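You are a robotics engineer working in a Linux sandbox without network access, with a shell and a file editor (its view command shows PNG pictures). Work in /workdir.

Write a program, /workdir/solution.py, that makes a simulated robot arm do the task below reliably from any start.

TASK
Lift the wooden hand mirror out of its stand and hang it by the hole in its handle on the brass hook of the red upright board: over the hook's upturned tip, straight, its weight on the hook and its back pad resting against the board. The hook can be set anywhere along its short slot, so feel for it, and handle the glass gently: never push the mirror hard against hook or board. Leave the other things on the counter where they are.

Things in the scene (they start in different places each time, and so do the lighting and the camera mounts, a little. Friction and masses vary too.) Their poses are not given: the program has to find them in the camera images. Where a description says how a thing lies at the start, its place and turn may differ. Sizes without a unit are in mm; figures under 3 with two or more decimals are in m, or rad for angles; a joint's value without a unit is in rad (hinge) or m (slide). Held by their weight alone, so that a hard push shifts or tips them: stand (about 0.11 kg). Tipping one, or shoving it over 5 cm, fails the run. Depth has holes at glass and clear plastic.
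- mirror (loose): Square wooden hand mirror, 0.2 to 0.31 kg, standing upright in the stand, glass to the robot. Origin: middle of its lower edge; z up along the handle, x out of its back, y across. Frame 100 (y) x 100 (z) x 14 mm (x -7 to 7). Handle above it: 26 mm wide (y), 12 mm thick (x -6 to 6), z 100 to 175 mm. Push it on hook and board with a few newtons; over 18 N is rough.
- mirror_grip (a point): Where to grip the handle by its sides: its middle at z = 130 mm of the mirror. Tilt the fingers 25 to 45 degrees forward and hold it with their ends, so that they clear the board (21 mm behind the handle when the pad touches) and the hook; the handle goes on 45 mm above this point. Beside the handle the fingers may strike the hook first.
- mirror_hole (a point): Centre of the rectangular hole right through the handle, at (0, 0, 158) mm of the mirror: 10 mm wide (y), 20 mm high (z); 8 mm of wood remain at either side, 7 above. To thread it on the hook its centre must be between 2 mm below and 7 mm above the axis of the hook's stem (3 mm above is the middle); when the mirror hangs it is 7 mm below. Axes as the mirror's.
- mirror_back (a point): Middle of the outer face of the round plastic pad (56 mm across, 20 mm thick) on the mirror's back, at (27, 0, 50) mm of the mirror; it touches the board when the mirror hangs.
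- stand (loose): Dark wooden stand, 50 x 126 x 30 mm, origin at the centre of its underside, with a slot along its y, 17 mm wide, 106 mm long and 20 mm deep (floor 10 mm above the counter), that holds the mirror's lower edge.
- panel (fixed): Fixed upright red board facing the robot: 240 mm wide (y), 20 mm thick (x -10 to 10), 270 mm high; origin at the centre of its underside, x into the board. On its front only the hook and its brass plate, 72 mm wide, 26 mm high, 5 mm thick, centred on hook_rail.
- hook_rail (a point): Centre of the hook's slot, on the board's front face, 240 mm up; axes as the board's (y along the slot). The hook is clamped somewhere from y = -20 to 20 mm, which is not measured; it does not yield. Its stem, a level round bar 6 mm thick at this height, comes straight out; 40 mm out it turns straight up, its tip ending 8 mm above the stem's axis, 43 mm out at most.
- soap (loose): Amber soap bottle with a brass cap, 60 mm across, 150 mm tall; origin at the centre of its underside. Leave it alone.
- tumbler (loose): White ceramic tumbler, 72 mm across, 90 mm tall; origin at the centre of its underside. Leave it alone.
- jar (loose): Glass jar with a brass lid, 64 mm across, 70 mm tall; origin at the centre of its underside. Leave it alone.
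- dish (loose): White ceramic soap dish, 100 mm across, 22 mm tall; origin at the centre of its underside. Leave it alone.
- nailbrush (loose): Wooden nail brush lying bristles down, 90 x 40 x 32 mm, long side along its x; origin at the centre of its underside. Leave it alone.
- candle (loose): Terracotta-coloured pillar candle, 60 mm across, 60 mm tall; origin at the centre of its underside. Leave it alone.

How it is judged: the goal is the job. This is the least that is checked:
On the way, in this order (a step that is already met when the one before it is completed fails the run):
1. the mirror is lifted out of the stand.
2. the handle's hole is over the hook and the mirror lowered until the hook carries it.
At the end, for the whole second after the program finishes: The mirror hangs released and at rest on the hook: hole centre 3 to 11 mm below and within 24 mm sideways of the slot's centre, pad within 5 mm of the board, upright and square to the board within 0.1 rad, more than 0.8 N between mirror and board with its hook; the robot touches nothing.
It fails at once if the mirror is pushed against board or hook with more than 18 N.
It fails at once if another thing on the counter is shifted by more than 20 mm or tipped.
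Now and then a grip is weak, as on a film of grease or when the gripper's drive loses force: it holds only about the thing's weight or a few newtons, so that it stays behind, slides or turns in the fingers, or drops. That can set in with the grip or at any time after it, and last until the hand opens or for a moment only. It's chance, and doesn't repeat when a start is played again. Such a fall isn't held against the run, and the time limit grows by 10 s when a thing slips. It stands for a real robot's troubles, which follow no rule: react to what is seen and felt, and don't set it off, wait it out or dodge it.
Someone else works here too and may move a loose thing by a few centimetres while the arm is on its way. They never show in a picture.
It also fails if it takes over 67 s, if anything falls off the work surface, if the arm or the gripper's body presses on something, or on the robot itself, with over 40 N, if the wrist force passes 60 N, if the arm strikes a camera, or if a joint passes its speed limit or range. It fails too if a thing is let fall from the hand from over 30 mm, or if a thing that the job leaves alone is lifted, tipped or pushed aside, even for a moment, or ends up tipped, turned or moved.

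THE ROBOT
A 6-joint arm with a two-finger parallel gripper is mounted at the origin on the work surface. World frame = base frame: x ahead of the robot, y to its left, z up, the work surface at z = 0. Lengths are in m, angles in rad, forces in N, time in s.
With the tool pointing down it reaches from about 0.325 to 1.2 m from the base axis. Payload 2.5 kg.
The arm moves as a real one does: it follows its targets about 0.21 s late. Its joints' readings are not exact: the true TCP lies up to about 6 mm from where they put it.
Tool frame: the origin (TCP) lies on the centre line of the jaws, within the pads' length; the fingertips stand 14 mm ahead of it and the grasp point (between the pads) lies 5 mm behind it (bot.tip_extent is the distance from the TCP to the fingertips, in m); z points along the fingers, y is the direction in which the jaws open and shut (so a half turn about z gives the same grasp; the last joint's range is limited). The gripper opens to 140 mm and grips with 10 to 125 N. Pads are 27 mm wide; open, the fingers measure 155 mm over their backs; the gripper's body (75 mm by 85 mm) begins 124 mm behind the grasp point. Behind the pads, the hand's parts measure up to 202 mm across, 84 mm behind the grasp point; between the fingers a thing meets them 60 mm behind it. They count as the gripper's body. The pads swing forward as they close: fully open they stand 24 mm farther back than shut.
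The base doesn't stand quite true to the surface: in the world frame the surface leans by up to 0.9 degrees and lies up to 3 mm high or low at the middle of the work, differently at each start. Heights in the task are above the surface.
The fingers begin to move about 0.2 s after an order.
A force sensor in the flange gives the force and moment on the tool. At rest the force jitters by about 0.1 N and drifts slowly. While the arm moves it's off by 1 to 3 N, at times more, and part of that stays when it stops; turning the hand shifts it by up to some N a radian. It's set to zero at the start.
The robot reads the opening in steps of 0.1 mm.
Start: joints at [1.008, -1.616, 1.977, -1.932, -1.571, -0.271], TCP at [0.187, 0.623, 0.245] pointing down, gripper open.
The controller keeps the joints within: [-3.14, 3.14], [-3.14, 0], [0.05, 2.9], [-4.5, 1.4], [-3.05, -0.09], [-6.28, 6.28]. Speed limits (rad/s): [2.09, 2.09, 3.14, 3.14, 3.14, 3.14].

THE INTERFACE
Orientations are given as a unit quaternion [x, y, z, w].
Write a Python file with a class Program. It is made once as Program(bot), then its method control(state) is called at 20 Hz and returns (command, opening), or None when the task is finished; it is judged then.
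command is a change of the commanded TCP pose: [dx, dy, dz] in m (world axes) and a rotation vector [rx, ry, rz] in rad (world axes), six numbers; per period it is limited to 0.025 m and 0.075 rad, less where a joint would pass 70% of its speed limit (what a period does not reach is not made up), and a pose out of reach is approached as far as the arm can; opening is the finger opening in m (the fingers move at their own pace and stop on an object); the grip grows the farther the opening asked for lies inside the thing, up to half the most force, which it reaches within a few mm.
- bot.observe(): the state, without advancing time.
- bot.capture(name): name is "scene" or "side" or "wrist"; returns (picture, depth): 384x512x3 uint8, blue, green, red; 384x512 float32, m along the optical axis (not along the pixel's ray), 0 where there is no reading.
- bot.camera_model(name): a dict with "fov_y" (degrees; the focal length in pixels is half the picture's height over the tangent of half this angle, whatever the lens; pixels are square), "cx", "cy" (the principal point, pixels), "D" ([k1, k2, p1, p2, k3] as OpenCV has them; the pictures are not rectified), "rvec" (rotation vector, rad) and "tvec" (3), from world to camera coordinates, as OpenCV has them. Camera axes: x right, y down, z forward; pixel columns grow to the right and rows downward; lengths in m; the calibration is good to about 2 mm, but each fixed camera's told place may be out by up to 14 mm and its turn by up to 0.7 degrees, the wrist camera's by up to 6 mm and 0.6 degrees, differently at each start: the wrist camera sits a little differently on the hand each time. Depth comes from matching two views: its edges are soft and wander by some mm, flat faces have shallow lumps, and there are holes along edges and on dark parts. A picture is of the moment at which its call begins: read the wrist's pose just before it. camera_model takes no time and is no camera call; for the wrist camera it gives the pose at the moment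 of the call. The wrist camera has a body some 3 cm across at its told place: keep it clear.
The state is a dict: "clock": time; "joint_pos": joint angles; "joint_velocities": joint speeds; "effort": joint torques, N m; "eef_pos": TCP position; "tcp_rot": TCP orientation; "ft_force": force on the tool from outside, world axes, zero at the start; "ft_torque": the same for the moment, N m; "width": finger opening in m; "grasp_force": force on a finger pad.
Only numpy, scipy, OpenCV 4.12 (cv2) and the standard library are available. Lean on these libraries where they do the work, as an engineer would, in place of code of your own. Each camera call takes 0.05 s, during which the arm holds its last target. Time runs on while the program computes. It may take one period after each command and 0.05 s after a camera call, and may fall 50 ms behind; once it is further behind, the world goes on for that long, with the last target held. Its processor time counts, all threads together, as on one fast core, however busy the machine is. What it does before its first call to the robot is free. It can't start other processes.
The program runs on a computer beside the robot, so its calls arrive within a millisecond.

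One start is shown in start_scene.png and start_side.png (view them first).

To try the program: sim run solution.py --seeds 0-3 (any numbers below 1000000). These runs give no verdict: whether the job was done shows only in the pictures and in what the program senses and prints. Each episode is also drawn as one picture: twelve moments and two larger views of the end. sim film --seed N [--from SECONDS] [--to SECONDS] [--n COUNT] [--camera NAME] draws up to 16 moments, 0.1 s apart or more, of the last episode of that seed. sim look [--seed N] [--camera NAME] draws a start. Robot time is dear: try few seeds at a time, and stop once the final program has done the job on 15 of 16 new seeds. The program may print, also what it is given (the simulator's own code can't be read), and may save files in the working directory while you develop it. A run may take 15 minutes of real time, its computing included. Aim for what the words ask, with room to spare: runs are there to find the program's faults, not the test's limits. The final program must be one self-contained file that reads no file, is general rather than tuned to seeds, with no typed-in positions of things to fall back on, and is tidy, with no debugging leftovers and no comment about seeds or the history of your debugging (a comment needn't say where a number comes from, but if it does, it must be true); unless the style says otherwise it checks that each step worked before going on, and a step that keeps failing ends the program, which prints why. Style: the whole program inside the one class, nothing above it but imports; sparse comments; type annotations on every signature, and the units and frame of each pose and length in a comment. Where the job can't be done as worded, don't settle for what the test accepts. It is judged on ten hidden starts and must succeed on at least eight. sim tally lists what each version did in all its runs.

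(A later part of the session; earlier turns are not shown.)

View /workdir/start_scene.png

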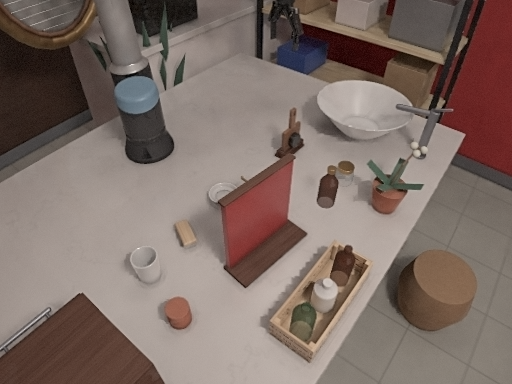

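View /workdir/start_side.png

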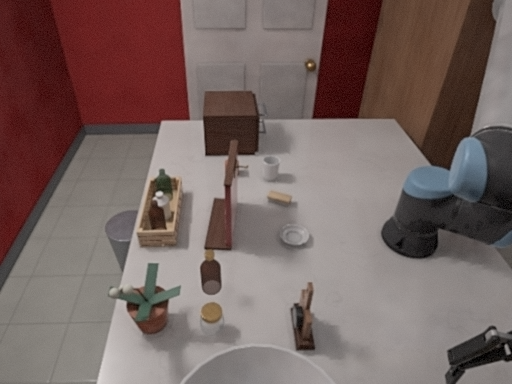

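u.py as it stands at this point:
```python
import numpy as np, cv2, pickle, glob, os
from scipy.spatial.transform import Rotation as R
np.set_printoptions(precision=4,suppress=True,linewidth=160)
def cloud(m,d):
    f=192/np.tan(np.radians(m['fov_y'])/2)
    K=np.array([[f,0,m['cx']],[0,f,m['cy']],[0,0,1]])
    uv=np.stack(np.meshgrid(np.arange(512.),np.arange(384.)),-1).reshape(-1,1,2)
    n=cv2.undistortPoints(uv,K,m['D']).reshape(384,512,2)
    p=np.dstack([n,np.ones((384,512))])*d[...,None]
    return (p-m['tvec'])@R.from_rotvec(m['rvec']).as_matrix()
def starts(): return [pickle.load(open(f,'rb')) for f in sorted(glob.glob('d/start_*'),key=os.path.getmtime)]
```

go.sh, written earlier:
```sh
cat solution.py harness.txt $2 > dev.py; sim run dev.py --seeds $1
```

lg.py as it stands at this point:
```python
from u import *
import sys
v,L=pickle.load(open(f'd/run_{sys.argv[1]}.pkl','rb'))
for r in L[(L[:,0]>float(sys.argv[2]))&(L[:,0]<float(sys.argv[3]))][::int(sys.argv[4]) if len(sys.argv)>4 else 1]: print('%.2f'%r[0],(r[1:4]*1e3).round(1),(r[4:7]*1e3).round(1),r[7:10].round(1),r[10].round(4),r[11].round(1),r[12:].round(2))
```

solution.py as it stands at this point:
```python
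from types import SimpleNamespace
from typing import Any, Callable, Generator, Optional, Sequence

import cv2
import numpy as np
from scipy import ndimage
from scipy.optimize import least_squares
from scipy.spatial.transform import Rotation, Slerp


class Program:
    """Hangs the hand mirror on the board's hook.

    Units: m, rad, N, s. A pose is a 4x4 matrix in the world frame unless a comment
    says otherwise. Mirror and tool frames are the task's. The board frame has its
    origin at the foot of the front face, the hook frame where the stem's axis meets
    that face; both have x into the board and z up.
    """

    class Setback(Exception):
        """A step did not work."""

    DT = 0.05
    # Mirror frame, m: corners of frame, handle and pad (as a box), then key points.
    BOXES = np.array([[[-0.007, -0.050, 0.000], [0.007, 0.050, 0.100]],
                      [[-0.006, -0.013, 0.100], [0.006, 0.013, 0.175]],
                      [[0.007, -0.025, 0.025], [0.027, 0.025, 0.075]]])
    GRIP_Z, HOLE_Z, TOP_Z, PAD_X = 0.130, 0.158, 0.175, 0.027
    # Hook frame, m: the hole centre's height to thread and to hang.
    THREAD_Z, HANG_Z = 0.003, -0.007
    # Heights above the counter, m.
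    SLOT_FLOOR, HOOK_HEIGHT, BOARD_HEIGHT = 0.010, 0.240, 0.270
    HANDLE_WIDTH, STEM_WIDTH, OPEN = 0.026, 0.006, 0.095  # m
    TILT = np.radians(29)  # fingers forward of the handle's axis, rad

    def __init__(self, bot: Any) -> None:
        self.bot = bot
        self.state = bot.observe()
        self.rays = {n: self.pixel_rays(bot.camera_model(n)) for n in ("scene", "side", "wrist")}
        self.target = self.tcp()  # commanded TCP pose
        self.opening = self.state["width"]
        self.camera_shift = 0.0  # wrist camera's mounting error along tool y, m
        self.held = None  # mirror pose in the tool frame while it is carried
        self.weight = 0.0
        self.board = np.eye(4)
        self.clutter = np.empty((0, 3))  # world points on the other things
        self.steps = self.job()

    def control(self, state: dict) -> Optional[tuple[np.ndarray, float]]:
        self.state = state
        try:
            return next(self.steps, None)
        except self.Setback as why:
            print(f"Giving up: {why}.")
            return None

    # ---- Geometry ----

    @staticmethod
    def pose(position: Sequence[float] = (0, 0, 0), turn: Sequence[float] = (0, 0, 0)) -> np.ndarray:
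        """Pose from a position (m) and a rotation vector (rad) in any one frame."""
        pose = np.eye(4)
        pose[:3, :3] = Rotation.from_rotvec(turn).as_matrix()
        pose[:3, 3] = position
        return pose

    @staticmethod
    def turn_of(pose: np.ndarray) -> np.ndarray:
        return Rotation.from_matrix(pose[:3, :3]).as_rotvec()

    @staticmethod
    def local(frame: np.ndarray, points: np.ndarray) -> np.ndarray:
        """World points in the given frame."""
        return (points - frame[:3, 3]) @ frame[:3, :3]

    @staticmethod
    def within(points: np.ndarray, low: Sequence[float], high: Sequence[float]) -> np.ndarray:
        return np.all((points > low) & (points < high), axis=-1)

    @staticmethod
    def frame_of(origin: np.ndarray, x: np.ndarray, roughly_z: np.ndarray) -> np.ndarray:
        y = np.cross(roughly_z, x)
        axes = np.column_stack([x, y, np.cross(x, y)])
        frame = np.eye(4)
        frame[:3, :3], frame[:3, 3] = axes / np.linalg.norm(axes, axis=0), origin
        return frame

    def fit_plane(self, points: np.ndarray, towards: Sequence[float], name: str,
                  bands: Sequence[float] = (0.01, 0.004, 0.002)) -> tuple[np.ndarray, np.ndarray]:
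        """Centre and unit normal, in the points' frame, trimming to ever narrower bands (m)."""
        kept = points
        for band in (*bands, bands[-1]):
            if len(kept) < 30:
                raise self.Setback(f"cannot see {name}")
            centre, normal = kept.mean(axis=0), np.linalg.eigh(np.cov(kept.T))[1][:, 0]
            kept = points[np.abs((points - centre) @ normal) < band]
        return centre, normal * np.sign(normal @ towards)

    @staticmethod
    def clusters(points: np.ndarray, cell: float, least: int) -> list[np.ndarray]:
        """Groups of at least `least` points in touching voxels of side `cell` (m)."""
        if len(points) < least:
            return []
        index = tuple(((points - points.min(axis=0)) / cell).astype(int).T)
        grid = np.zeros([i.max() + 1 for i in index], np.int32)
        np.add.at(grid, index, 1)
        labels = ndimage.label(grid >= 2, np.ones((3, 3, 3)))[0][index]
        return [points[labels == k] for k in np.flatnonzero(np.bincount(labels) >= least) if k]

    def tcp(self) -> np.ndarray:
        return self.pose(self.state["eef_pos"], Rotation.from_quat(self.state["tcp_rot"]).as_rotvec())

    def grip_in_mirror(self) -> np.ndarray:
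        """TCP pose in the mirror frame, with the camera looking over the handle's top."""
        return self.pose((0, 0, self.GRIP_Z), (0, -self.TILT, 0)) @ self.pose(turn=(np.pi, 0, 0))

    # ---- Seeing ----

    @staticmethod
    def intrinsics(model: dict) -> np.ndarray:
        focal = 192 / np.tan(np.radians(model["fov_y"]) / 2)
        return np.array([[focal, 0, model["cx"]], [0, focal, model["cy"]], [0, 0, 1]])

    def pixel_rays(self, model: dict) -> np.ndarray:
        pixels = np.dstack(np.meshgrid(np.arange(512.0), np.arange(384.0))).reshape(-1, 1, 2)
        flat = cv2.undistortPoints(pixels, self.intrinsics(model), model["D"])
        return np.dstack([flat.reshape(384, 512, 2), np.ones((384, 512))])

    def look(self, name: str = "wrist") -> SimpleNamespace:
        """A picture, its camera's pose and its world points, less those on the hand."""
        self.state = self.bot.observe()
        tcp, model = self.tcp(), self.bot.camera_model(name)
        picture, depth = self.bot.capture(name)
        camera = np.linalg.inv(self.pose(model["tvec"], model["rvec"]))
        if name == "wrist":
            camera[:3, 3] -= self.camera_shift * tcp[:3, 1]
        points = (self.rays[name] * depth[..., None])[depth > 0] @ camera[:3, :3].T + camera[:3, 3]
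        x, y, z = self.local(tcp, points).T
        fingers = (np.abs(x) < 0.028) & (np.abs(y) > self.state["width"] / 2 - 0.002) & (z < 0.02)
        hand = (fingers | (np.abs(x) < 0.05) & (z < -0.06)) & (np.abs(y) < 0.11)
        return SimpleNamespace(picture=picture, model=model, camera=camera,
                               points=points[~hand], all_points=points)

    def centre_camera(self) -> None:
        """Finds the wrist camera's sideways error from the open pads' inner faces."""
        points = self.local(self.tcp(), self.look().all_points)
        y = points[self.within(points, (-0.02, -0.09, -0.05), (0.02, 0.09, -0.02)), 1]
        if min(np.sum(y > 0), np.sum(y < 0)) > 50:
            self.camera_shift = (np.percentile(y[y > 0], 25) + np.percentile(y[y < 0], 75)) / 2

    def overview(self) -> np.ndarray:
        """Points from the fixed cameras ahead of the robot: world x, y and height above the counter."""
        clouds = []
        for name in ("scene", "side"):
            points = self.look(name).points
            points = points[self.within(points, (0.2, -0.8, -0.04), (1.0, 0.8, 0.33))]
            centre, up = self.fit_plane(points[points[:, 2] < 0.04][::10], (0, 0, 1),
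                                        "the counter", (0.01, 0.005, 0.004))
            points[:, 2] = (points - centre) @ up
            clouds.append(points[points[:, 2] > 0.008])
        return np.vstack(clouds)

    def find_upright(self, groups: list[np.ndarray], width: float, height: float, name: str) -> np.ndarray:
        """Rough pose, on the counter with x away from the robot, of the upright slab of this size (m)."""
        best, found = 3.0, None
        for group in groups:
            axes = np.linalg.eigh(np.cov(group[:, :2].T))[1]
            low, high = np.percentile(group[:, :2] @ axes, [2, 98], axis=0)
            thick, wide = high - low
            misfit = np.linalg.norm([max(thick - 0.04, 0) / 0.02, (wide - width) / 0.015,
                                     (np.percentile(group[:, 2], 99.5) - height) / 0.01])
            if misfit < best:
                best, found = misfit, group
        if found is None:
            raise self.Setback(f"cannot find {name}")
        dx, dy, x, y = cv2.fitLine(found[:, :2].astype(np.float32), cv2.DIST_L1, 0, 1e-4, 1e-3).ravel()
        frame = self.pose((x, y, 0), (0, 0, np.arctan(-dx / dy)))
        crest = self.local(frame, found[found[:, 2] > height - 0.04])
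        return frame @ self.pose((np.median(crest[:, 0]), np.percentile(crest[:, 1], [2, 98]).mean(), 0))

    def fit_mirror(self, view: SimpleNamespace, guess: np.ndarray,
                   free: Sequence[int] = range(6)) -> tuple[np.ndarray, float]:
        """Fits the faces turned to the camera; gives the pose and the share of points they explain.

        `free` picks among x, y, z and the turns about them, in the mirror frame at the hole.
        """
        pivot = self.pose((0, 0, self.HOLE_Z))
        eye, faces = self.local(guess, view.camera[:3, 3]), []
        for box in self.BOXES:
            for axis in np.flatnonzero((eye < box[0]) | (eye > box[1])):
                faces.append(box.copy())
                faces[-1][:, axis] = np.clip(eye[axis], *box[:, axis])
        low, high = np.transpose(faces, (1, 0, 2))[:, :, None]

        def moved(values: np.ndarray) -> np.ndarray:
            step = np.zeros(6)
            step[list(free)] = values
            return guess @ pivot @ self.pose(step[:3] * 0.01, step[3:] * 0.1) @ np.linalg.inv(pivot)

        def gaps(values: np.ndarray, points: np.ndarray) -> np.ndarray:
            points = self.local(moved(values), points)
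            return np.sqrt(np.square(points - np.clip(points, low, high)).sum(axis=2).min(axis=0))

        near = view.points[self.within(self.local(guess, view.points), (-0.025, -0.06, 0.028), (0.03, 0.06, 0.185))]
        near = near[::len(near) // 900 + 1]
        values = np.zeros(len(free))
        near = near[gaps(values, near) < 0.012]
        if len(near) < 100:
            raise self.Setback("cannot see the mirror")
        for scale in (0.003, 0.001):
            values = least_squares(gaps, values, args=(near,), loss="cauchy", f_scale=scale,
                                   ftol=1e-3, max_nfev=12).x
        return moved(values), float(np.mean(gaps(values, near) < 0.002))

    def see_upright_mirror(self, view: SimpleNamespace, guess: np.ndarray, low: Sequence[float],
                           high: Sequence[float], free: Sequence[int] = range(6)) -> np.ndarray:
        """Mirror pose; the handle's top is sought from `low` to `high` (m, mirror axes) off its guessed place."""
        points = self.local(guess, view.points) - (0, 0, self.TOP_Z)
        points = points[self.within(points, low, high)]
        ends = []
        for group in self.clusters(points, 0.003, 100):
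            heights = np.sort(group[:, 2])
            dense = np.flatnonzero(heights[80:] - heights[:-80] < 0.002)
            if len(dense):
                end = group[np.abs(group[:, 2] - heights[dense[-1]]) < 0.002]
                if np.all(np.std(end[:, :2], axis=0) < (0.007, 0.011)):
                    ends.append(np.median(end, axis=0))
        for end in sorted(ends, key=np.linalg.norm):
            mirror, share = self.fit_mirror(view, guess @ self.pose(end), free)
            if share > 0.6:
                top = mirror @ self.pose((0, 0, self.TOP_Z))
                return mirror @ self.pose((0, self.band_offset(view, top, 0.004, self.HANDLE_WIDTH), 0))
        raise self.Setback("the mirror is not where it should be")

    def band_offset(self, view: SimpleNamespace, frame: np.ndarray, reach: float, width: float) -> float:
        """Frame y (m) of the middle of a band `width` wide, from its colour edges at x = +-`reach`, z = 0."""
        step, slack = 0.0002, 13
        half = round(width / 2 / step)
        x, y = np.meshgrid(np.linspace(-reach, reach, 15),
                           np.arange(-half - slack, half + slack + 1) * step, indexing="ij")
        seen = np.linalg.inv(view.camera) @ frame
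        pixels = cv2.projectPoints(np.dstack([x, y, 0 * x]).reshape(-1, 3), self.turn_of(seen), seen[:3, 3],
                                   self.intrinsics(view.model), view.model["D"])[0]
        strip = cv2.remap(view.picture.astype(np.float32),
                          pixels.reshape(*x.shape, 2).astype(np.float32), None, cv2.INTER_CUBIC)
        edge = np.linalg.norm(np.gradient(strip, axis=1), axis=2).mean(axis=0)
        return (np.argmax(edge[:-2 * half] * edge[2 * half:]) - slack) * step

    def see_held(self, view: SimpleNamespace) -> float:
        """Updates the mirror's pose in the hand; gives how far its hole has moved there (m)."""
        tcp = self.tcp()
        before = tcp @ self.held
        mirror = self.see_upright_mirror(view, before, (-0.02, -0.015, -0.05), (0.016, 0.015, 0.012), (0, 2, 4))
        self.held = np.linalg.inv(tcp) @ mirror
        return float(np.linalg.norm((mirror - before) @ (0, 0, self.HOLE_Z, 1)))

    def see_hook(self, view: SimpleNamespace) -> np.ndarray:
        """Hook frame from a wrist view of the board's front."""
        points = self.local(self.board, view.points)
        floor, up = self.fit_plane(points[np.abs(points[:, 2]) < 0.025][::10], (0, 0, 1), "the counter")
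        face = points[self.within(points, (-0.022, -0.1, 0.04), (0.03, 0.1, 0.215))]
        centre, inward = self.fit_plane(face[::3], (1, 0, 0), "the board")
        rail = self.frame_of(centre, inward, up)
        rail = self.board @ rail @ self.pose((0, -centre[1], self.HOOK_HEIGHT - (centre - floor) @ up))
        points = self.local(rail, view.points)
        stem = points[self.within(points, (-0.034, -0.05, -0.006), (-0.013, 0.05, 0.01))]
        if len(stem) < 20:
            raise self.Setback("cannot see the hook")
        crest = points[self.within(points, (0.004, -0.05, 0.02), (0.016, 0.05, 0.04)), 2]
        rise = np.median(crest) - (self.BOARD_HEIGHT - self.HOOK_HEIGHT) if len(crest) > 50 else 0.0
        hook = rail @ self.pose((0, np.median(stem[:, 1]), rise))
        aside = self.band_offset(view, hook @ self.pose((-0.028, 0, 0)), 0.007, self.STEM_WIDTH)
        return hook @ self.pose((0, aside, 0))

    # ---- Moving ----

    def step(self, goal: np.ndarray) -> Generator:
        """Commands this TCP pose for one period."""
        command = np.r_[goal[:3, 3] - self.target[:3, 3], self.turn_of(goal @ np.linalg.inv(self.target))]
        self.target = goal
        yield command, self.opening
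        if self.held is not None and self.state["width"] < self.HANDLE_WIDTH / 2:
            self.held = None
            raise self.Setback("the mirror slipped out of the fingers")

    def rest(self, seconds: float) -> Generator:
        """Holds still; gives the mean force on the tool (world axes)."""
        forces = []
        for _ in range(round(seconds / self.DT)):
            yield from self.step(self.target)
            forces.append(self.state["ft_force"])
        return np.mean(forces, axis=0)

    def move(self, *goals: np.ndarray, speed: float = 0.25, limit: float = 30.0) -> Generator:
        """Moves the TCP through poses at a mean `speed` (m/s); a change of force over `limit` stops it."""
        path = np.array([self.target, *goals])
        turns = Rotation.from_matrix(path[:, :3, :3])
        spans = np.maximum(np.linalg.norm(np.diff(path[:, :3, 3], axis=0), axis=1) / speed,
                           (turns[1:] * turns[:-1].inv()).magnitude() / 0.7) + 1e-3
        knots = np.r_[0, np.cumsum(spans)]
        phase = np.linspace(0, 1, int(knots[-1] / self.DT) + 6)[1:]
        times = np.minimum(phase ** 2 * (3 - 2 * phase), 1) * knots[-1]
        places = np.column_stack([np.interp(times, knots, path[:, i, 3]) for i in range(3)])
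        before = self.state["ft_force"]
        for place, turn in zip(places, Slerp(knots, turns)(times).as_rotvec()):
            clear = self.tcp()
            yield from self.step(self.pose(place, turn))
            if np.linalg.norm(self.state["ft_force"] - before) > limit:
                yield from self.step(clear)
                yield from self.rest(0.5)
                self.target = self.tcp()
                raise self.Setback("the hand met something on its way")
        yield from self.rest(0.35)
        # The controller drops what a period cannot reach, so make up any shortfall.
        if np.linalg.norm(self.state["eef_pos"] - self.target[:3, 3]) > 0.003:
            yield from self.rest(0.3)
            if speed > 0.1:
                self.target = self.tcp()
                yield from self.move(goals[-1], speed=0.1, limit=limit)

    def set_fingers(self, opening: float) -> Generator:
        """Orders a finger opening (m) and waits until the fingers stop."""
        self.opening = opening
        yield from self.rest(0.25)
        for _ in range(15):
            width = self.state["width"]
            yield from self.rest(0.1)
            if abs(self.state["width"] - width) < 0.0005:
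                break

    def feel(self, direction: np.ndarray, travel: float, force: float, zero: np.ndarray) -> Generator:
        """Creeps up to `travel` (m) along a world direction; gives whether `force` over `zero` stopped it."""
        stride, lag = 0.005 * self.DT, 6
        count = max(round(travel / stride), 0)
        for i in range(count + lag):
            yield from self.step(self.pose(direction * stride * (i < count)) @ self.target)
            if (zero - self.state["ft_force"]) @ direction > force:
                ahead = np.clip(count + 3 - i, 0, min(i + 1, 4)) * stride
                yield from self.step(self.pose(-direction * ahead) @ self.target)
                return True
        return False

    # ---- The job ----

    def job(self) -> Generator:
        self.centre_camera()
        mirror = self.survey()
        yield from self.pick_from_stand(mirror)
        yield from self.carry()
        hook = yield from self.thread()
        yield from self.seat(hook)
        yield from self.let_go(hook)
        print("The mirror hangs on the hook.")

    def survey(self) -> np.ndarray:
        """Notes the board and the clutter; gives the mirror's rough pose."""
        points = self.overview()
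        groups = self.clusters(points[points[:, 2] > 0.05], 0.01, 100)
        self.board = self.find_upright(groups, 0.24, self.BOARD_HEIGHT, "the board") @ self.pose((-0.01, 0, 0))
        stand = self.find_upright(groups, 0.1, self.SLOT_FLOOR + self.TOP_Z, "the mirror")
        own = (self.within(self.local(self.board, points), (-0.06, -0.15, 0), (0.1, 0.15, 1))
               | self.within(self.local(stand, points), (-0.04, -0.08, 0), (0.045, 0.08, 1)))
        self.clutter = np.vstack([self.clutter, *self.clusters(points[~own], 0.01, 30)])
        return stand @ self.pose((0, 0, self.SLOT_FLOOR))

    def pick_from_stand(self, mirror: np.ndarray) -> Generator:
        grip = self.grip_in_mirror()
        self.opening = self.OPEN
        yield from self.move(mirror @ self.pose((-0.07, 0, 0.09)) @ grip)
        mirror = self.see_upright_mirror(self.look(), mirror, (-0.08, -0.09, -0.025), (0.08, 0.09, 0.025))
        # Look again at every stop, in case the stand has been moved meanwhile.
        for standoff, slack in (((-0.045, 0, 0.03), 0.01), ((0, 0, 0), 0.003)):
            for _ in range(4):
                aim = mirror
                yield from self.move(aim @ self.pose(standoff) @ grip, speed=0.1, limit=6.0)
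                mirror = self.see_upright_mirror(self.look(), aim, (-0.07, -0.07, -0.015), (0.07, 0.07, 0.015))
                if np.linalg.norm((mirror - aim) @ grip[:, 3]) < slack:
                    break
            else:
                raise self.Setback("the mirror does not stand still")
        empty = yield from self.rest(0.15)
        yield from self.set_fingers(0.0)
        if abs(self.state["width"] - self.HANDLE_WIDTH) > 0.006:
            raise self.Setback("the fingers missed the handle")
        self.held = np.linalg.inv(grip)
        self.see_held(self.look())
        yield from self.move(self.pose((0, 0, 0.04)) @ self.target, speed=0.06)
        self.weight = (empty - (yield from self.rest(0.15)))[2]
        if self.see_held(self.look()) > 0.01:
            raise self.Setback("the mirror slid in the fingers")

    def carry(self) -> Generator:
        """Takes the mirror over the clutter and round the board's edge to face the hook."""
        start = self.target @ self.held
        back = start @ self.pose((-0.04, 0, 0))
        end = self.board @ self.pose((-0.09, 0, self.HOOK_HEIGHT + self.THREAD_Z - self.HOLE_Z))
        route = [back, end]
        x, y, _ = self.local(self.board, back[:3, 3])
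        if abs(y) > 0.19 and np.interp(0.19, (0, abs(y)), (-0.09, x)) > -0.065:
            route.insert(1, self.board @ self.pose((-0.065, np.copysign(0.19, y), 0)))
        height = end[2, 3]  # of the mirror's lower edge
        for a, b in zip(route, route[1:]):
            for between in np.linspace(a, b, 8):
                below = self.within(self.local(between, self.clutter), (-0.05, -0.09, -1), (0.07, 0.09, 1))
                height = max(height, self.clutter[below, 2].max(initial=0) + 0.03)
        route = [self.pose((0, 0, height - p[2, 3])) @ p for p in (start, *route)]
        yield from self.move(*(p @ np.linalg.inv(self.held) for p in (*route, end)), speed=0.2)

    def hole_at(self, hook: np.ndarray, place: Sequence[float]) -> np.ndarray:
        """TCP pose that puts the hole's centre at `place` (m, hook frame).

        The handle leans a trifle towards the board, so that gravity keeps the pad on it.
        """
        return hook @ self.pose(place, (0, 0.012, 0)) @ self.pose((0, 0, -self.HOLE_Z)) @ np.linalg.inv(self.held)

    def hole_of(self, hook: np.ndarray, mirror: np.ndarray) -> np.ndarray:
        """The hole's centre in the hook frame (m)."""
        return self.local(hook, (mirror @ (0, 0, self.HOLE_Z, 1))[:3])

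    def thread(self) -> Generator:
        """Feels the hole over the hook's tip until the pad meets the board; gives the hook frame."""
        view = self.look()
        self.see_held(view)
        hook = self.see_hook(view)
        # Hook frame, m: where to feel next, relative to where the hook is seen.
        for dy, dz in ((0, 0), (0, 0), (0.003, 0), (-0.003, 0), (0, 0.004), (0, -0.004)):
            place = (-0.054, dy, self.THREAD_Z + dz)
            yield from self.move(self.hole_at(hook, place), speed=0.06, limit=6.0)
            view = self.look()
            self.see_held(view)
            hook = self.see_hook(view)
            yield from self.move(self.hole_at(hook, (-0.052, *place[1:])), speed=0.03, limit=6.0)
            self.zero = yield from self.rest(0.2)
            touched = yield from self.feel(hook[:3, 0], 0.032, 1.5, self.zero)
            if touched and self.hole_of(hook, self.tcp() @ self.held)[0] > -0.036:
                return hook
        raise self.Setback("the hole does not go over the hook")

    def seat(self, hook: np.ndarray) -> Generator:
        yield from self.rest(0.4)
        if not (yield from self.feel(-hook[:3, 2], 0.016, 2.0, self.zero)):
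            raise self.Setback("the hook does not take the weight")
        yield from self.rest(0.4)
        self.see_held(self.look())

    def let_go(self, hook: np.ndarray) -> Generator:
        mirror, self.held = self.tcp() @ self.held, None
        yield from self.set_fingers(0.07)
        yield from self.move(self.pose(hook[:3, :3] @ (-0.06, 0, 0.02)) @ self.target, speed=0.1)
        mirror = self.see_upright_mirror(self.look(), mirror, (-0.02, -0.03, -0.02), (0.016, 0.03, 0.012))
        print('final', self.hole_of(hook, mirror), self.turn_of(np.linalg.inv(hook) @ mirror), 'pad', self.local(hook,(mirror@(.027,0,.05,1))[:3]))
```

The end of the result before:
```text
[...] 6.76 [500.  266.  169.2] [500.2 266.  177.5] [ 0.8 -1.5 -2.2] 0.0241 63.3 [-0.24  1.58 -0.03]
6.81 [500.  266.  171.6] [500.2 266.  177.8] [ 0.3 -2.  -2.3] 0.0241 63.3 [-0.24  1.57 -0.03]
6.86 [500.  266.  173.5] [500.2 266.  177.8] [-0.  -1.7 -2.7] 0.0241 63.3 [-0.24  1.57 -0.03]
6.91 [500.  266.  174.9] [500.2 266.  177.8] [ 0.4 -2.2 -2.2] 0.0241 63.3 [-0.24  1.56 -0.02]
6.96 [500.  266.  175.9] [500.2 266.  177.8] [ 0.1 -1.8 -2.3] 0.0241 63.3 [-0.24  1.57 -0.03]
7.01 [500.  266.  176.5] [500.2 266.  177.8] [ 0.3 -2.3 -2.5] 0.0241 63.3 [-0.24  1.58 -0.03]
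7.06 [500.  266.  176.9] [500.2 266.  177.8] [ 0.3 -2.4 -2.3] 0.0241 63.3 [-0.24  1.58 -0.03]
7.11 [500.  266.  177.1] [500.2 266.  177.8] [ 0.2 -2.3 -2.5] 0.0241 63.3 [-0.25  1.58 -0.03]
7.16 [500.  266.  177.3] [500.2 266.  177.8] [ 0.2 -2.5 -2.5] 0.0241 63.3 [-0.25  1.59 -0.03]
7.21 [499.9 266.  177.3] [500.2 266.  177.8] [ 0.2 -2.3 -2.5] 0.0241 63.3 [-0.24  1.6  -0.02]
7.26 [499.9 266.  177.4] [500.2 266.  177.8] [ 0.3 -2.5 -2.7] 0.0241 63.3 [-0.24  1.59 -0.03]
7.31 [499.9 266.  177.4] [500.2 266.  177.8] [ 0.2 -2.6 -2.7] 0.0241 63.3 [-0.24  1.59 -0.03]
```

```bash
cd /workdir; sed -i 's/self.see_held(self.look()) > 0.01:/self.see_held(self.look()) > 0.04:/' solution.py; sh go.sh 4-13 | grep -v -e drawn -e ' hook \['
```

```text
seed 4: ran (23.55 s)
  peaks (forces smoothed over 0.04 s; joint_speed as a share of its limit): {'wrist_N': 5.88, 'joint_speed': 0.42}
  printed:
    tag 4098639
    2.80 fit [0.4837 0.1575 0.0084] [-0.0144  0.0271  0.1867] 0.89
    4.10 fit [0.4833 0.1571 0.0083] [-0.0145  0.0273  0.1799] 0.89
    5.25 fit [0.4836 0.1581 0.0085] [-0.0098  0.0238  0.1974] 0.89
    6.10 held [-0.0001  0.0001  0.13  ] pitch -0.001 moved 0.0002 share 0.91 band -0.0004
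    6.20 GF 60.82456339332566 0.024528
    7.55 held [0.0002 0.0002 0.1301] pitch -0.001 moved 0.0002 share 0.91 band -0.0004
    9.80 held [0.     0.0002 0.1301] pitch 0.002 moved 0.0002 share 0.92 band -0.0006
    11.00 held [-0.0001  0.0002  0.1301] pitch -0.001 moved 0.0001 share 0.92 band -0.0006
    17.40 feel True [-0.0258  0.0001  0.0025] [-2.99    0.1129  0.7832] w 2.83
    20.00 feel True [-0.0259  0.     -0.0072] [-4.1968  1.0952  5.9684] w 2.83
    20.40 held [0.0004 0.     0.1301] pitch -0.002 moved 0.0005 share 0.75 band -0.0002
    22.20 fit [ 0.6386 -0.0617  0.0724] [-0.0121  0.024  -0.1121] 0.85
    final [-0.0269  0.0005 -0.0074] [-0.0021  0.0083  0.0088] pad [-0.0008  0.0005 -0.1156]
    The mirror hangs on the hook.
seed 5: ran (24.4 s)
  peaks (forces smoothed over 0.04 s; joint_speed as a share of its limit): {'wrist_N': 5.34, 'joint_speed': 0.41}
  printed:
    tag 4347610
    2.90 fit [0.5919 0.1971 0.0117] [ 0.0119  0.0119 -0.2402] 0.87
    4.20 fit [0.5917 0.1968 0.0117] [ 0.0076  0.0118 -0.2471] 0.87
    5.35 fit [0.5917 0.1971 0.0116] [ 0.0066  0.0123 -0.2277] 0.89
    6.20 held [ 0.0002 -0.0005  0.1303] pitch 0.003 moved 0.0006 share 0.92 band 0.0008
    6.30 GF 60.93919379693034 0.02464
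    7.65 held [ 0.0001 -0.0007  0.1304] pitch 0.002 moved 0.0003 share 0.94 band 0.0010
    10.85 held [0.0002 0.0002 0.1302] pitch 0.003 moved 0.0009 share 0.93 band 0.0008
    11.95 held [0.0003 0.0001 0.1303] pitch 0.004 moved 0.0002 share 0.92 band 0.0004
    18.25 feel True [-0.0265  0.0001  0.0026] [-2.6631 -0.0647  0.1134] w 2.63
    20.85 feel True [-0.0266  0.     -0.0071] [-2.9631  0.8385  5.6213] w 2.63
    21.25 held [0.0004 0.0001 0.1303] pitch 0.005 moved 0.0001 share 0.77 band 0.0006
    23.05 fit [ 0.5562 -0.2455  0.0699] [ 0.018   0.0152 -0.0673] 0.87
    final [-0.0271 -0.0001 -0.0071] [0.0088 0.0124 0.0023] pad [-0.0014  0.001  -0.1154]
    The mirror hangs on the hook.
seed 6: ran (23.85 s)
  peaks (forces smoothed over 0.04 s; joint_speed as a share of its limit): {'wrist_N': 6.31, 'joint_speed': 0.38}
  printed:
    tag 4338825
    2.60 fit [0.6096 0.3171 0.014 ] [-0.0053  0.0205  0.1112] 0.86
    3.85 fit [0.6097 0.3162 0.0141] [-0.0059  0.0178  0.0864] 0.88
    5.00 fit [0.6083 0.3176 0.0144] [-0.0009  0.0291  0.0816] 0.88
    5.85 held [-0.0002 -0.0001  0.1298] pitch 0.010 moved 0.0005 share 0.89 band 0.0002
    5.95 GF 61.251664405490374 0.023856
    7.30 held [-0.0002 -0.0001  0.1299] pitch 0.010 moved 0.0001 share 0.90 band 0.0002
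    10.35 held [-0.      0.0001  0.1299] pitch 0.010 moved 0.0003 share 0.90 band 0.0000
    11.40 held [-0.0001  0.0002  0.1299] pitch 0.012 moved 0.0002 share 0.89 band -0.0002
    17.70 feel True [-0.0264  0.0001  0.0024] [-3.596   0.5098  0.2184] w 3.08
    20.30 feel True [-0.0264  0.0001 -0.0073] [-4.6391  1.0843  6.2142] w 3.08
    20.70 held [0.0001 0.0001 0.1299] pitch 0.013 moved 0.0002 share 0.77 band 0.0000
    22.50 fit [ 0.5372 -0.0772  0.0774] [-0.008   0.0274 -0.0238] 0.82
    final [-0.027   0.0005 -0.0081] [-0.0061  0.0114  0.0107] pad [-0.0013  0.0001 -0.1164]
    The mirror hangs on the hook.
seed 7: ran (23.55 s)
  peaks (forces smoothed over 0.04 s; joint_speed as a share of its limit): {'wrist_N': 5.47, 'joint_speed': 0.32}
  printed:
    tag 4361646
    2.80 fit [0.5808 0.2121 0.0125] [-0.0004  0.0112  0.1572] 0.86
    4.05 fit [0.581  0.213  0.0125] [-0.0021  0.0079  0.1411] 0.91
    5.20 fit [0.5802 0.2128 0.0131] [-0.0018  0.013   0.1423] 0.88
    6.05 held [ 0.0003 -0.0003  0.1295] pitch 0.001 moved 0.0006 share 0.88 band -0.0002
    6.15 GF 60.86955326143652 0.02408
    7.50 held [ 0.0003 -0.0003  0.1295] pitch 0.002 moved 0.0001 share 0.87 band -0.0002
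    9.95 held [ 0.0002 -0.0003  0.1294] pitch 0.006 moved 0.0003 share 0.89 band 0.0004
    11.20 held [ 0.0004 -0.0003  0.1295] pitch 0.009 moved 0.0002 share 0.89 band 0.0002
    17.40 feel True [-0.0269  0.0001  0.0024] [-3.6879  0.2794  0.6147] w 3.17
    20.00 feel True [-0.0269  0.0001 -0.0073] [-4.5959  1.1857  5.6407] w 3.17
    20.40 held [ 0.0007 -0.0004  0.1295] pitch 0.008 moved 0.0004 share 0.75 band 0.0004
    22.20 fit [ 0.6125 -0.11    0.0731] [-0.0028  0.0116 -0.0745] 0.84
    final [-0.0276  0.0001 -0.0081] [-0.0047  0.0097  0.0048] pad [-0.0017 -0.0003 -0.1164]
    The mirror hangs on the hook.
seed 8: ran (11.7 s)
  peaks (forces smoothed over 0.04 s; joint_speed as a share of its limit): {'wrist_N': 3.91, 'joint_speed': 0.49}
  printed:
    tag 4033697
    2.80 fit [0.484  0.1982 0.0074] [-0.0077  0.0214 -0.2045] 0.83
    4.20 fit [0.4841 0.2009 0.0084] [-0.0077  0.0152 -0.2056] 0.91
    5.35 fit [0.4834 0.2005 0.0086] [-0.0078  0.0187 -0.2055] 0.89
    6.20 held [ 0.0001 -0.0002  0.1299] pitch 0.008 moved 0.0003 share 0.87 band 0.0002
    6.30 GF 44.921710597475794 0.024528
    6.35 GF 22.23100706934929 0.025312
    6.60 GF 62.326323026973114 0.023968
    7.65 held [0.0002 0.0008 0.132 ] pitch 0.001 moved 0.0024 share 0.88 band -0.0006
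    10.35 held [0.0003 0.0005 0.1321] pitch 0.004 moved 0.0002 share 0.89 band -0.0010
    Giving up: cannot see the board.
seed 9: ran (25.15 s)
  peaks (forces smoothed over 0.04 s; joint_speed as a share of its limit): {'wrist_N': 5.73, 'joint_speed': 0.51}
  printed:
    tag 4482576
    2.95 fit [0.4799 0.2644 0.0095] [-0.0175  0.0133 -0.2384] 0.85
    4.25 fit [0.4802 0.2643 0.0091] [-0.0173  0.0039 -0.2302] 0.9
    5.40 fit [0.4791 0.2646 0.0089] [-0.0143  0.0113 -0.2435] 0.89
    6.25 held [ 0.0001 -0.      0.1305] pitch 0.012 moved 0.0005 share 0.90 band 0.0000
    6.35 GF 61.09110715446661 0.02408
    7.70 held [ 0.0003 -0.0001  0.1305] pitch 0.013 moved 0.0002 share 0.92 band 0.0000
    11.45 held [0.0002 0.0002 0.1304] pitch 0.012 moved 0.0004 share 0.91 band -0.0002
    12.55 held [0.0001 0.0001 0.1305] pitch 0.011 moved 0.0002 share 0.91 band -0.0002
    18.95 feel True [-0.0257  0.0001  0.0026] [-3.5508  0.4793  0.8649] w 2.52
    21.60 feel True [-0.0259  0.0001 -0.0074] [-4.3267  1.3791  4.795 ] w 2.52
    22.00 held [0.0007 0.0002 0.1306] pitch 0.013 moved 0.0005 share 0.75 band -0.0002
    23.80 fit [ 0.5654 -0.2462  0.0746] [-0.0184  0.0173  0.0862] 0.84
    final [-0.0267 -0.0001 -0.0075] [-0.0057  0.0088  0.0026] pad [-0.0006 -0.0007 -0.1157]
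    The mirror hangs on the hook.
seed 10: ran (23.8 s)
  peaks (forces smoothed over 0.04 s; joint_speed as a share of its limit): {'wrist_N': 6.05, 'joint_speed': 0.37}
  printed:
    tag 4692545
    2.65 fit [0.4865 0.2103 0.0067] [ 0.0054  0.0244 -0.03  ] 0.84
    3.95 fit [0.4861 0.2112 0.007 ] [ 0.0033  0.0236 -0.0403] 0.91
    5.10 fit [0.4857 0.2108 0.0074] [ 0.004   0.0262 -0.0347] 0.9
    5.95 held [-0.0002 -0.0001  0.1297] pitch -0.002 moved 0.0003 share 0.85 band 0.0000
    6.05 GF 60.955398116857396 0.02408
    7.40 held [ 0.     -0.0002  0.1297] pitch 0.001 moved 0.0002 share 0.88 band 0.0002
    10.20 held [ 0.0002 -0.0004  0.1298] pitch 0.001 moved 0.0002 share 0.88 band 0.0006
    11.25 held [ 0.     -0.0004  0.1297] pitch -0.002 moved 0.0001 share 0.87 band 0.0004
    17.65 feel True [-0.0258  0.0001  0.0025] [-3.6612  0.1781  0.454 ] w 2.66
    20.25 feel True [-0.0259  0.0001 -0.0072] [-4.3844  0.9625  5.7791] w 2.66
    20.65 held [ 0.0005 -0.0003  0.1299] pitch -0.002 moved 0.0005 share 0.75 band 0.0004
    22.45 fit [ 0.5954 -0.1448  0.0682] [-0.0079  0.0255 -0.1007] 0.84
    final [-0.0264  0.0001 -0.0078] [-0.0104  0.0117  0.0016] pad [-0.0006 -0.0009 -0.1161]
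    The mirror hangs on the hook.
seed 11: ran (24.81 s, 0.06 s of it while the program computed)
  peaks (forces smoothed over 0.04 s; joint_speed as a share of its limit): {'wrist_N': 6.84, 'joint_speed': 0.46}
  printed:
    tag 3933794
    3.06 fit [0.6486 0.2076 0.0002] [-0.0239 -0.0047  0.2074] 0.85
    4.41 fit [0.6476 0.2079 0.0002] [-0.0206  0.0054  0.239 ] 0.89
    5.56 fit [0.6483 0.2064 0.0005] [-0.0257  0.0038  0.2263] 0.9
    6.41 held [-0.      0.0003  0.1299] pitch 0.002 moved 0.0003 share 0.85 band 0.0000
    6.51 GF 60.8499380398776 0.023856
    7.86 held [-0.0003  0.0002  0.1298] pitch 0.005 moved 0.0004 share 0.86 band -0.0004
    11.31 held [-0.0002  0.0001  0.1298] pitch 0.006 moved 0.0001 share 0.88 band 0.0002
    12.41 held [-0.0001  0.      0.1298] pitch 0.003 moved 0.0002 share 0.86 band 0.0002
    18.71 feel True [-0.0263  0.0003  0.0024] [-3.3158  2.1823  0.5419] w 3.25
    21.26 feel True [-0.0264  0.0003 -0.0072] [-3.237   4.5068  5.613 ] w 3.25
    21.66 held [ 0.0002 -0.      0.13  ] pitch 0.000 moved 0.0004 share 0.79 band 0.0004
    23.46 fit [ 0.4543 -0.2397  0.0651] [-0.0141  0.0091 -0.1657] 0.83
    final [-0.0272  0.0001 -0.0079] [ 0.0017  0.0077 -0.0184] pad [-0.001  -0.0002 -0.1161]
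    The mirror hangs on the hook.
seed 12: ran (23.75 s, 0.05 s of it while the program computed)
  peaks (forces smoothed over 0.04 s; joint_speed as a share of its limit): {'wrist_N': 4.76, 'joint_speed': 0.29}
  printed:
    tag 4222819
    2.80 fit [0.6031 0.2787 0.0111] [-0.0096  0.0065  0.2043] 0.88
    4.05 fit [0.6035 0.2778 0.0116] [-0.0122  0.0046  0.1906] 0.9
    5.20 fit [0.6036 0.2779 0.0118] [-0.0113  0.0034  0.2031] 0.88
    6.05 held [0.0003 0.0004 0.13  ] pitch 0.005 moved 0.0005 share 0.88 band -0.0006
    6.15 GF 60.99859224013926 0.024191999999999998
    7.50 held [0.0004 0.0004 0.13  ] pitch 0.002 moved 0.0002 share 0.90 band -0.0010
    10.20 held [0.0004 0.0002 0.13  ] pitch 0.005 moved 0.0002 share 0.90 band -0.0004
    11.30 held [0.0004 0.0002 0.1301] pitch 0.002 moved 0.0001 share 0.91 band -0.0004
    17.55 feel True [-0.0265  0.0001  0.0026] [-2.2044  0.044   0.0728] w 2.35
    20.20 feel True [-0.0266  0.     -0.0074] [-2.95    0.8191  4.8673] w 2.35
    20.60 held [0.0006 0.0002 0.13  ] pitch -0.001 moved 0.0003 share 0.75 band -0.0004
    22.40 fit [ 0.6332 -0.0917  0.0788] [-0.0122  0.0038 -0.0848] 0.88
    final [-0.027   0.0001 -0.0078] [-0.0051  0.0092  0.0102] pad [-0.001  -0.0001 -0.116 ]
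    The mirror hangs on the hook.
seed 13: ran (30.05 s)
  peaks (forces smoothed over 0.04 s; joint_speed as a share of its limit): {'wrist_N': 3.9, 'joint_speed': 0.38}
  printed:
    tag 4088364
    2.50 fit [0.4666 0.2398 0.0124] [-0.0063  0.0095  0.2049] 0.89
    3.75 fit [0.4656 0.241  0.0123] [-0.0097  0.0107  0.2093] 0.9
    4.90 fit [0.4651 0.2407 0.0125] [-0.0091  0.0109  0.2086] 0.88
    5.75 held [0.0004 0.0003 0.1299] pitch 0.003 moved 0.0004 share 0.90 band -0.0004
    5.85 GF 44.850737346765555 0.02464
    5.90 GF 8.255934321787208 0.025759999999999998
    7.20 held [-0.0001  0.0002  0.1694] pitch -0.002 moved 0.0395 share 0.89 band 0.0004
    7.55 GF 46.069044097257574 0.022624
    7.60 GF 66.4305447726887 0.02184
    10.10 held [-0.0001 -0.0019  0.1733] pitch -0.006 moved 0.0044 share 0.91 band 0.0022
    11.35 held [-0.0005 -0.0023  0.1733] pitch 0.002 moved 0.0005 share 0.88 band 0.0022
    13.60 feel True [-0.0465  0.0002  0.0025] [-2.2864  1.8852  0.4625] w 0.86
    14.30 held [-0.0005 -0.002   0.1734] pitch 0.002 moved 0.0003 share 0.88 band 0.0022
    16.55 feel True [-0.0465  0.0002  0.0025] [-2.3767  2.3713  0.3653] w 0.86
    17.25 held [-0.0004 -0.002   0.1734] pitch -0.002 moved 0.0001 share 0.88 band 0.0022
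    23.85 feel True [-0.0247  0.0031  0.0026] [-2.2353 -0.0242  0.3046] w 0.86
    26.50 feel True [-0.0249  0.0031 -0.0074] [-2.5943  1.15    4.7564] w 0.86
    26.90 held [ 0.0003 -0.0021  0.1735] pitch 0.001 moved 0.0008 share 0.72 band 0.0024
    28.70 fit [ 0.5649 -0.1173  0.0745] [-0.0015  0.0215 -0.0737] 0.83
    final [-0.0258  0.0005 -0.0076] [0.0041 0.0139 0.0013] pad [-0.0003  0.001  -0.1159]
    The mirror hangs on the hook.
10 run
```

```bash
cd /workdir; python3 lg.py 3933794 12.4 22.6 5; cat > vw.py <<'E'
from u import *
import sys
v,L=pickle.load(open(f'd/run_{sys.argv[1]}.pkl','rb'))
t0=float(sys.argv[2]) if len(sys.argv)>2 else 0
I=[cv2.putText(x[2].copy(),'%d %.1f'%(i,x[1]),(5,20),0,.6,(0,255,255),2) for i,x in enumerate(v) if x[1]>=t0][:12]
I+=[I[0]*0]*(-len(I)%3)
cv2.imwrite('a.png',np.vstack([np.hstack(I[i:i+3]) for i in range(0,len(I),3)]))
E
python3 vw.py 4033697
```

View /workdir/a.png

```text
12.41 [ 428.3 -234.4  205.3] [ 428.7 -234.7  205.7] [-4.5  3.  -4.6] 0.0237 61.0 [0.24 1.61 0.03]
12.71 [ 428.9 -234.6  205.3] [ 430.5 -235.   205.8] [-4.7  2.9 -5.2] 0.0237 61.0 [0.24 1.62 0.03]
12.96 [ 430.3 -234.8  205.4] [ 430.7 -235.   205.8] [-4.7  3.1 -4.8] 0.0237 61.0 [0.24 1.59 0.02]
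13.21 [ 430.5 -234.8  205.5] [ 430.7 -235.   205.8] [-4.7  3.2 -5. ] 0.0237 61.0 [0.24 1.6  0.03]
13.46 [ 430.6 -234.8  205.5] [ 431.4 -235.1  205.8] [-4.8  3.3 -5. ] 0.0237 61.0 [0.24 1.6  0.03]
13.71 [ 431.5 -235.   205.5] [ 432.6 -235.3  205.8] [-4.9  3.  -5.1] 0.0237 61.0 [0.25 1.6  0.02]
13.96 [ 432.7 -235.1  205.5] [ 433.9 -235.5  205.8] [-4.7  3.2 -5.2] 0.0237 61.0 [0.24 1.6  0.03]
14.21 [ 434.  -235.3  205.5] [ 435.1 -235.7  205.8] [-5.   3.1 -4.8] 0.0237 61.0 [0.24 1.59 0.03]
14.46 [ 435.2 -235.5  205.5] [ 436.3 -235.9  205.8] [-4.7  3.  -4.6] 0.0237 61.0 [0.24 1.59 0.03]
14.71 [ 436.4 -235.6  205.4] [ 437.6 -236.   205.8] [-5.3  4.2 -4.3] 0.0237 61.0 [0.52 1.67 0.2 ]
14.96 [ 437.7 -235.7  205.3] [ 438.8 -236.2  205.8] [-4.6  4.9 -4.2] 0.0237 61.1 [0.7  1.62 0.32]
15.21 [ 438.9 -235.9  205.3] [ 440.1 -236.4  205.8] [-5.2  4.8 -4.6] 0.0237 61.1 [0.69 1.62 0.31]
15.46 [ 440.2 -236.1  205.3] [ 441.3 -236.6  205.8] [-5.2  4.5 -4.6] 0.0237 61.1 [0.69 1.61 0.31]
15.71 [ 441.4 -236.3  205.4] [ 442.5 -236.8  205.8] [-4.8  4.7 -4.5] 0.0237 61.1 [0.68 1.63 0.3 ]
15.96 [ 442.6 -236.5  205.4] [ 443.8 -237.   205.8] [-4.7  4.5 -4.4] 0.0237 61.1 [0.68 1.61 0.29]
16.21 [ 443.9 -236.7  205.3] [ 445.  -237.1  205.8] [-4.7  4.5 -4.6] 0.0237 61.1 [0.67 1.62 0.29]
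16.46 [ 445.1 -236.9  205.3] [ 446.2 -237.3  205.8] [-5.   4.7 -4.9] 0.0237 61.1 [0.67 1.62 0.29]
16.71 [ 446.3 -237.   205.3] [ 447.5 -237.5  205.8] [-5.1  4.8 -4.5] 0.0237 61.1 [0.68 1.62 0.31]
16.96 [ 447.6 -237.2  205.3] [ 448.7 -237.7  205.8] [-4.8  4.7 -5. ] 0.0237 61.1 [0.69 1.62 0.3 ]
17.21 [ 448.8 -237.4  205.3] [ 449.9 -237.9  205.8] [-5.   4.3 -5. ] 0.0237 61.1 [0.7  1.62 0.3 ]
17.46 [ 450.  -237.6  205.3] [ 451.2 -238.1  205.8] [-5.1  4.3 -5.3] 0.0237 61.1 [0.71 1.62 0.31]
17.71 [ 451.3 -237.8  205.3] [ 452.4 -238.2  205.8] [-4.5  4.4 -5.3] 0.0237 61.1 [0.71 1.63 0.32]
17.96 [ 452.5 -237.9  205.3] [ 453.7 -238.4  205.8] [-4.7  4.8 -5. ] 0.0237 61.1 [0.71 1.63 0.31]
18.21 [ 453.7 -238.1  205.3] [ 454.9 -238.6  205.8] [-4.7  4.5 -5.3] 0.0237 61.1 [0.72 1.62 0.32]
18.46 [ 455.  -238.3  205.3] [ 456.1 -238.8  205.8] [-4.9  4.7 -5.3] 0.0237 61.1 [0.73 1.63 0.33]
18.71 [ 456.1 -238.5  205.2] [ 456.1 -238.8  205.8] [-8.   5.4 -4.4] 0.0237 61.0 [0.92 2.7  0.41]
18.96 [ 456.  -238.5  205.2] [ 456.1 -238.8  205.8] [-6.1  4.6 -5.3] 0.0237 60.9 [0.64 2.18 0.27]
19.21 [ 455.9 -238.5  205.2] [ 456.1 -238.8  205.3] [-5.5  4.8 -4.8] 0.0237 61.0 [0.66 2.02 0.29]
19.46 [ 455.9 -238.5  204.5] [ 456.1 -238.8  204.1] [-6.2  5.3 -4.2] 0.0237 61.0 [0.77 2.04 0.35]
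19.71 [ 455.9 -238.5  203.3] [ 456.1 -238.8  202.8] [-6.2  4.8 -4.1] 0.0237 61.0 [0.8  2.02 0.37]
19.96 [ 455.9 -238.5  202.1] [ 456.1 -238.9  201.6] [-6.   4.6 -4.1] 0.0237 61.0 [0.84 2.   0.39]
20.21 [ 455.9 -238.5  200.8] [ 456.1 -238.9  200.3] [-5.7  5.  -3.8] 0.0237 61.0 [0.87 1.99 0.41]
20.46 [ 455.9 -238.5  199.6] [ 456.1 -238.9  199.1] [-5.7  5.3 -4.2] 0.0237 61.0 [0.91 1.98 0.44]
20.71 [ 455.9 -238.5  198.3] [ 456.1 -238.9  197.8] [-6.1  5.5 -4. ] 0.0237 61.0 [0.94 1.95 0.46]
20.96 [ 455.9 -238.5  197.1] [ 456.1 -238.9  196.6] [-6.3  6.  -3.7] 0.0237 61.1 [0.97 1.93 0.49]
21.21 [ 455.9 -238.6  195.8] [ 456.1 -239.   195.3] [-6.3  6.5 -2.4] 0.0237 61.2 [1.06 1.9  0.55]
21.46 [ 456.  -238.6  195.8] [ 456.1 -238.9  196.3] [-5.6  6.1 -2.7] 0.0237 61.1 [1.03 1.75 0.57]
21.76 [ 455.9 -238.6  195.8] [ 456.1 -238.9  196.3] [-5.1  5.7 -3.8] 0.0237 61.0 [0.9  1.73 0.49]
22.01 [ 456.1 -238.9  196.2] [ 456.1 -238.9  196.3] [-5.   3.2 -1.2] 0.0461 0.0 [0.16 1.09 0.03]
22.26 [ 456.1 -238.9  196.3] [ 456.1 -238.9  196.3] [-4.5  3.1 -1.5] 0.07 0.0 [0.17 1.1  0.03]
22.51 [ 453.9 -238.6  197. ] [ 443.7 -237.   200.5] [-3.6  3.  -1.8] 0.07 0.0 [0.16 1.05 0.03]
```

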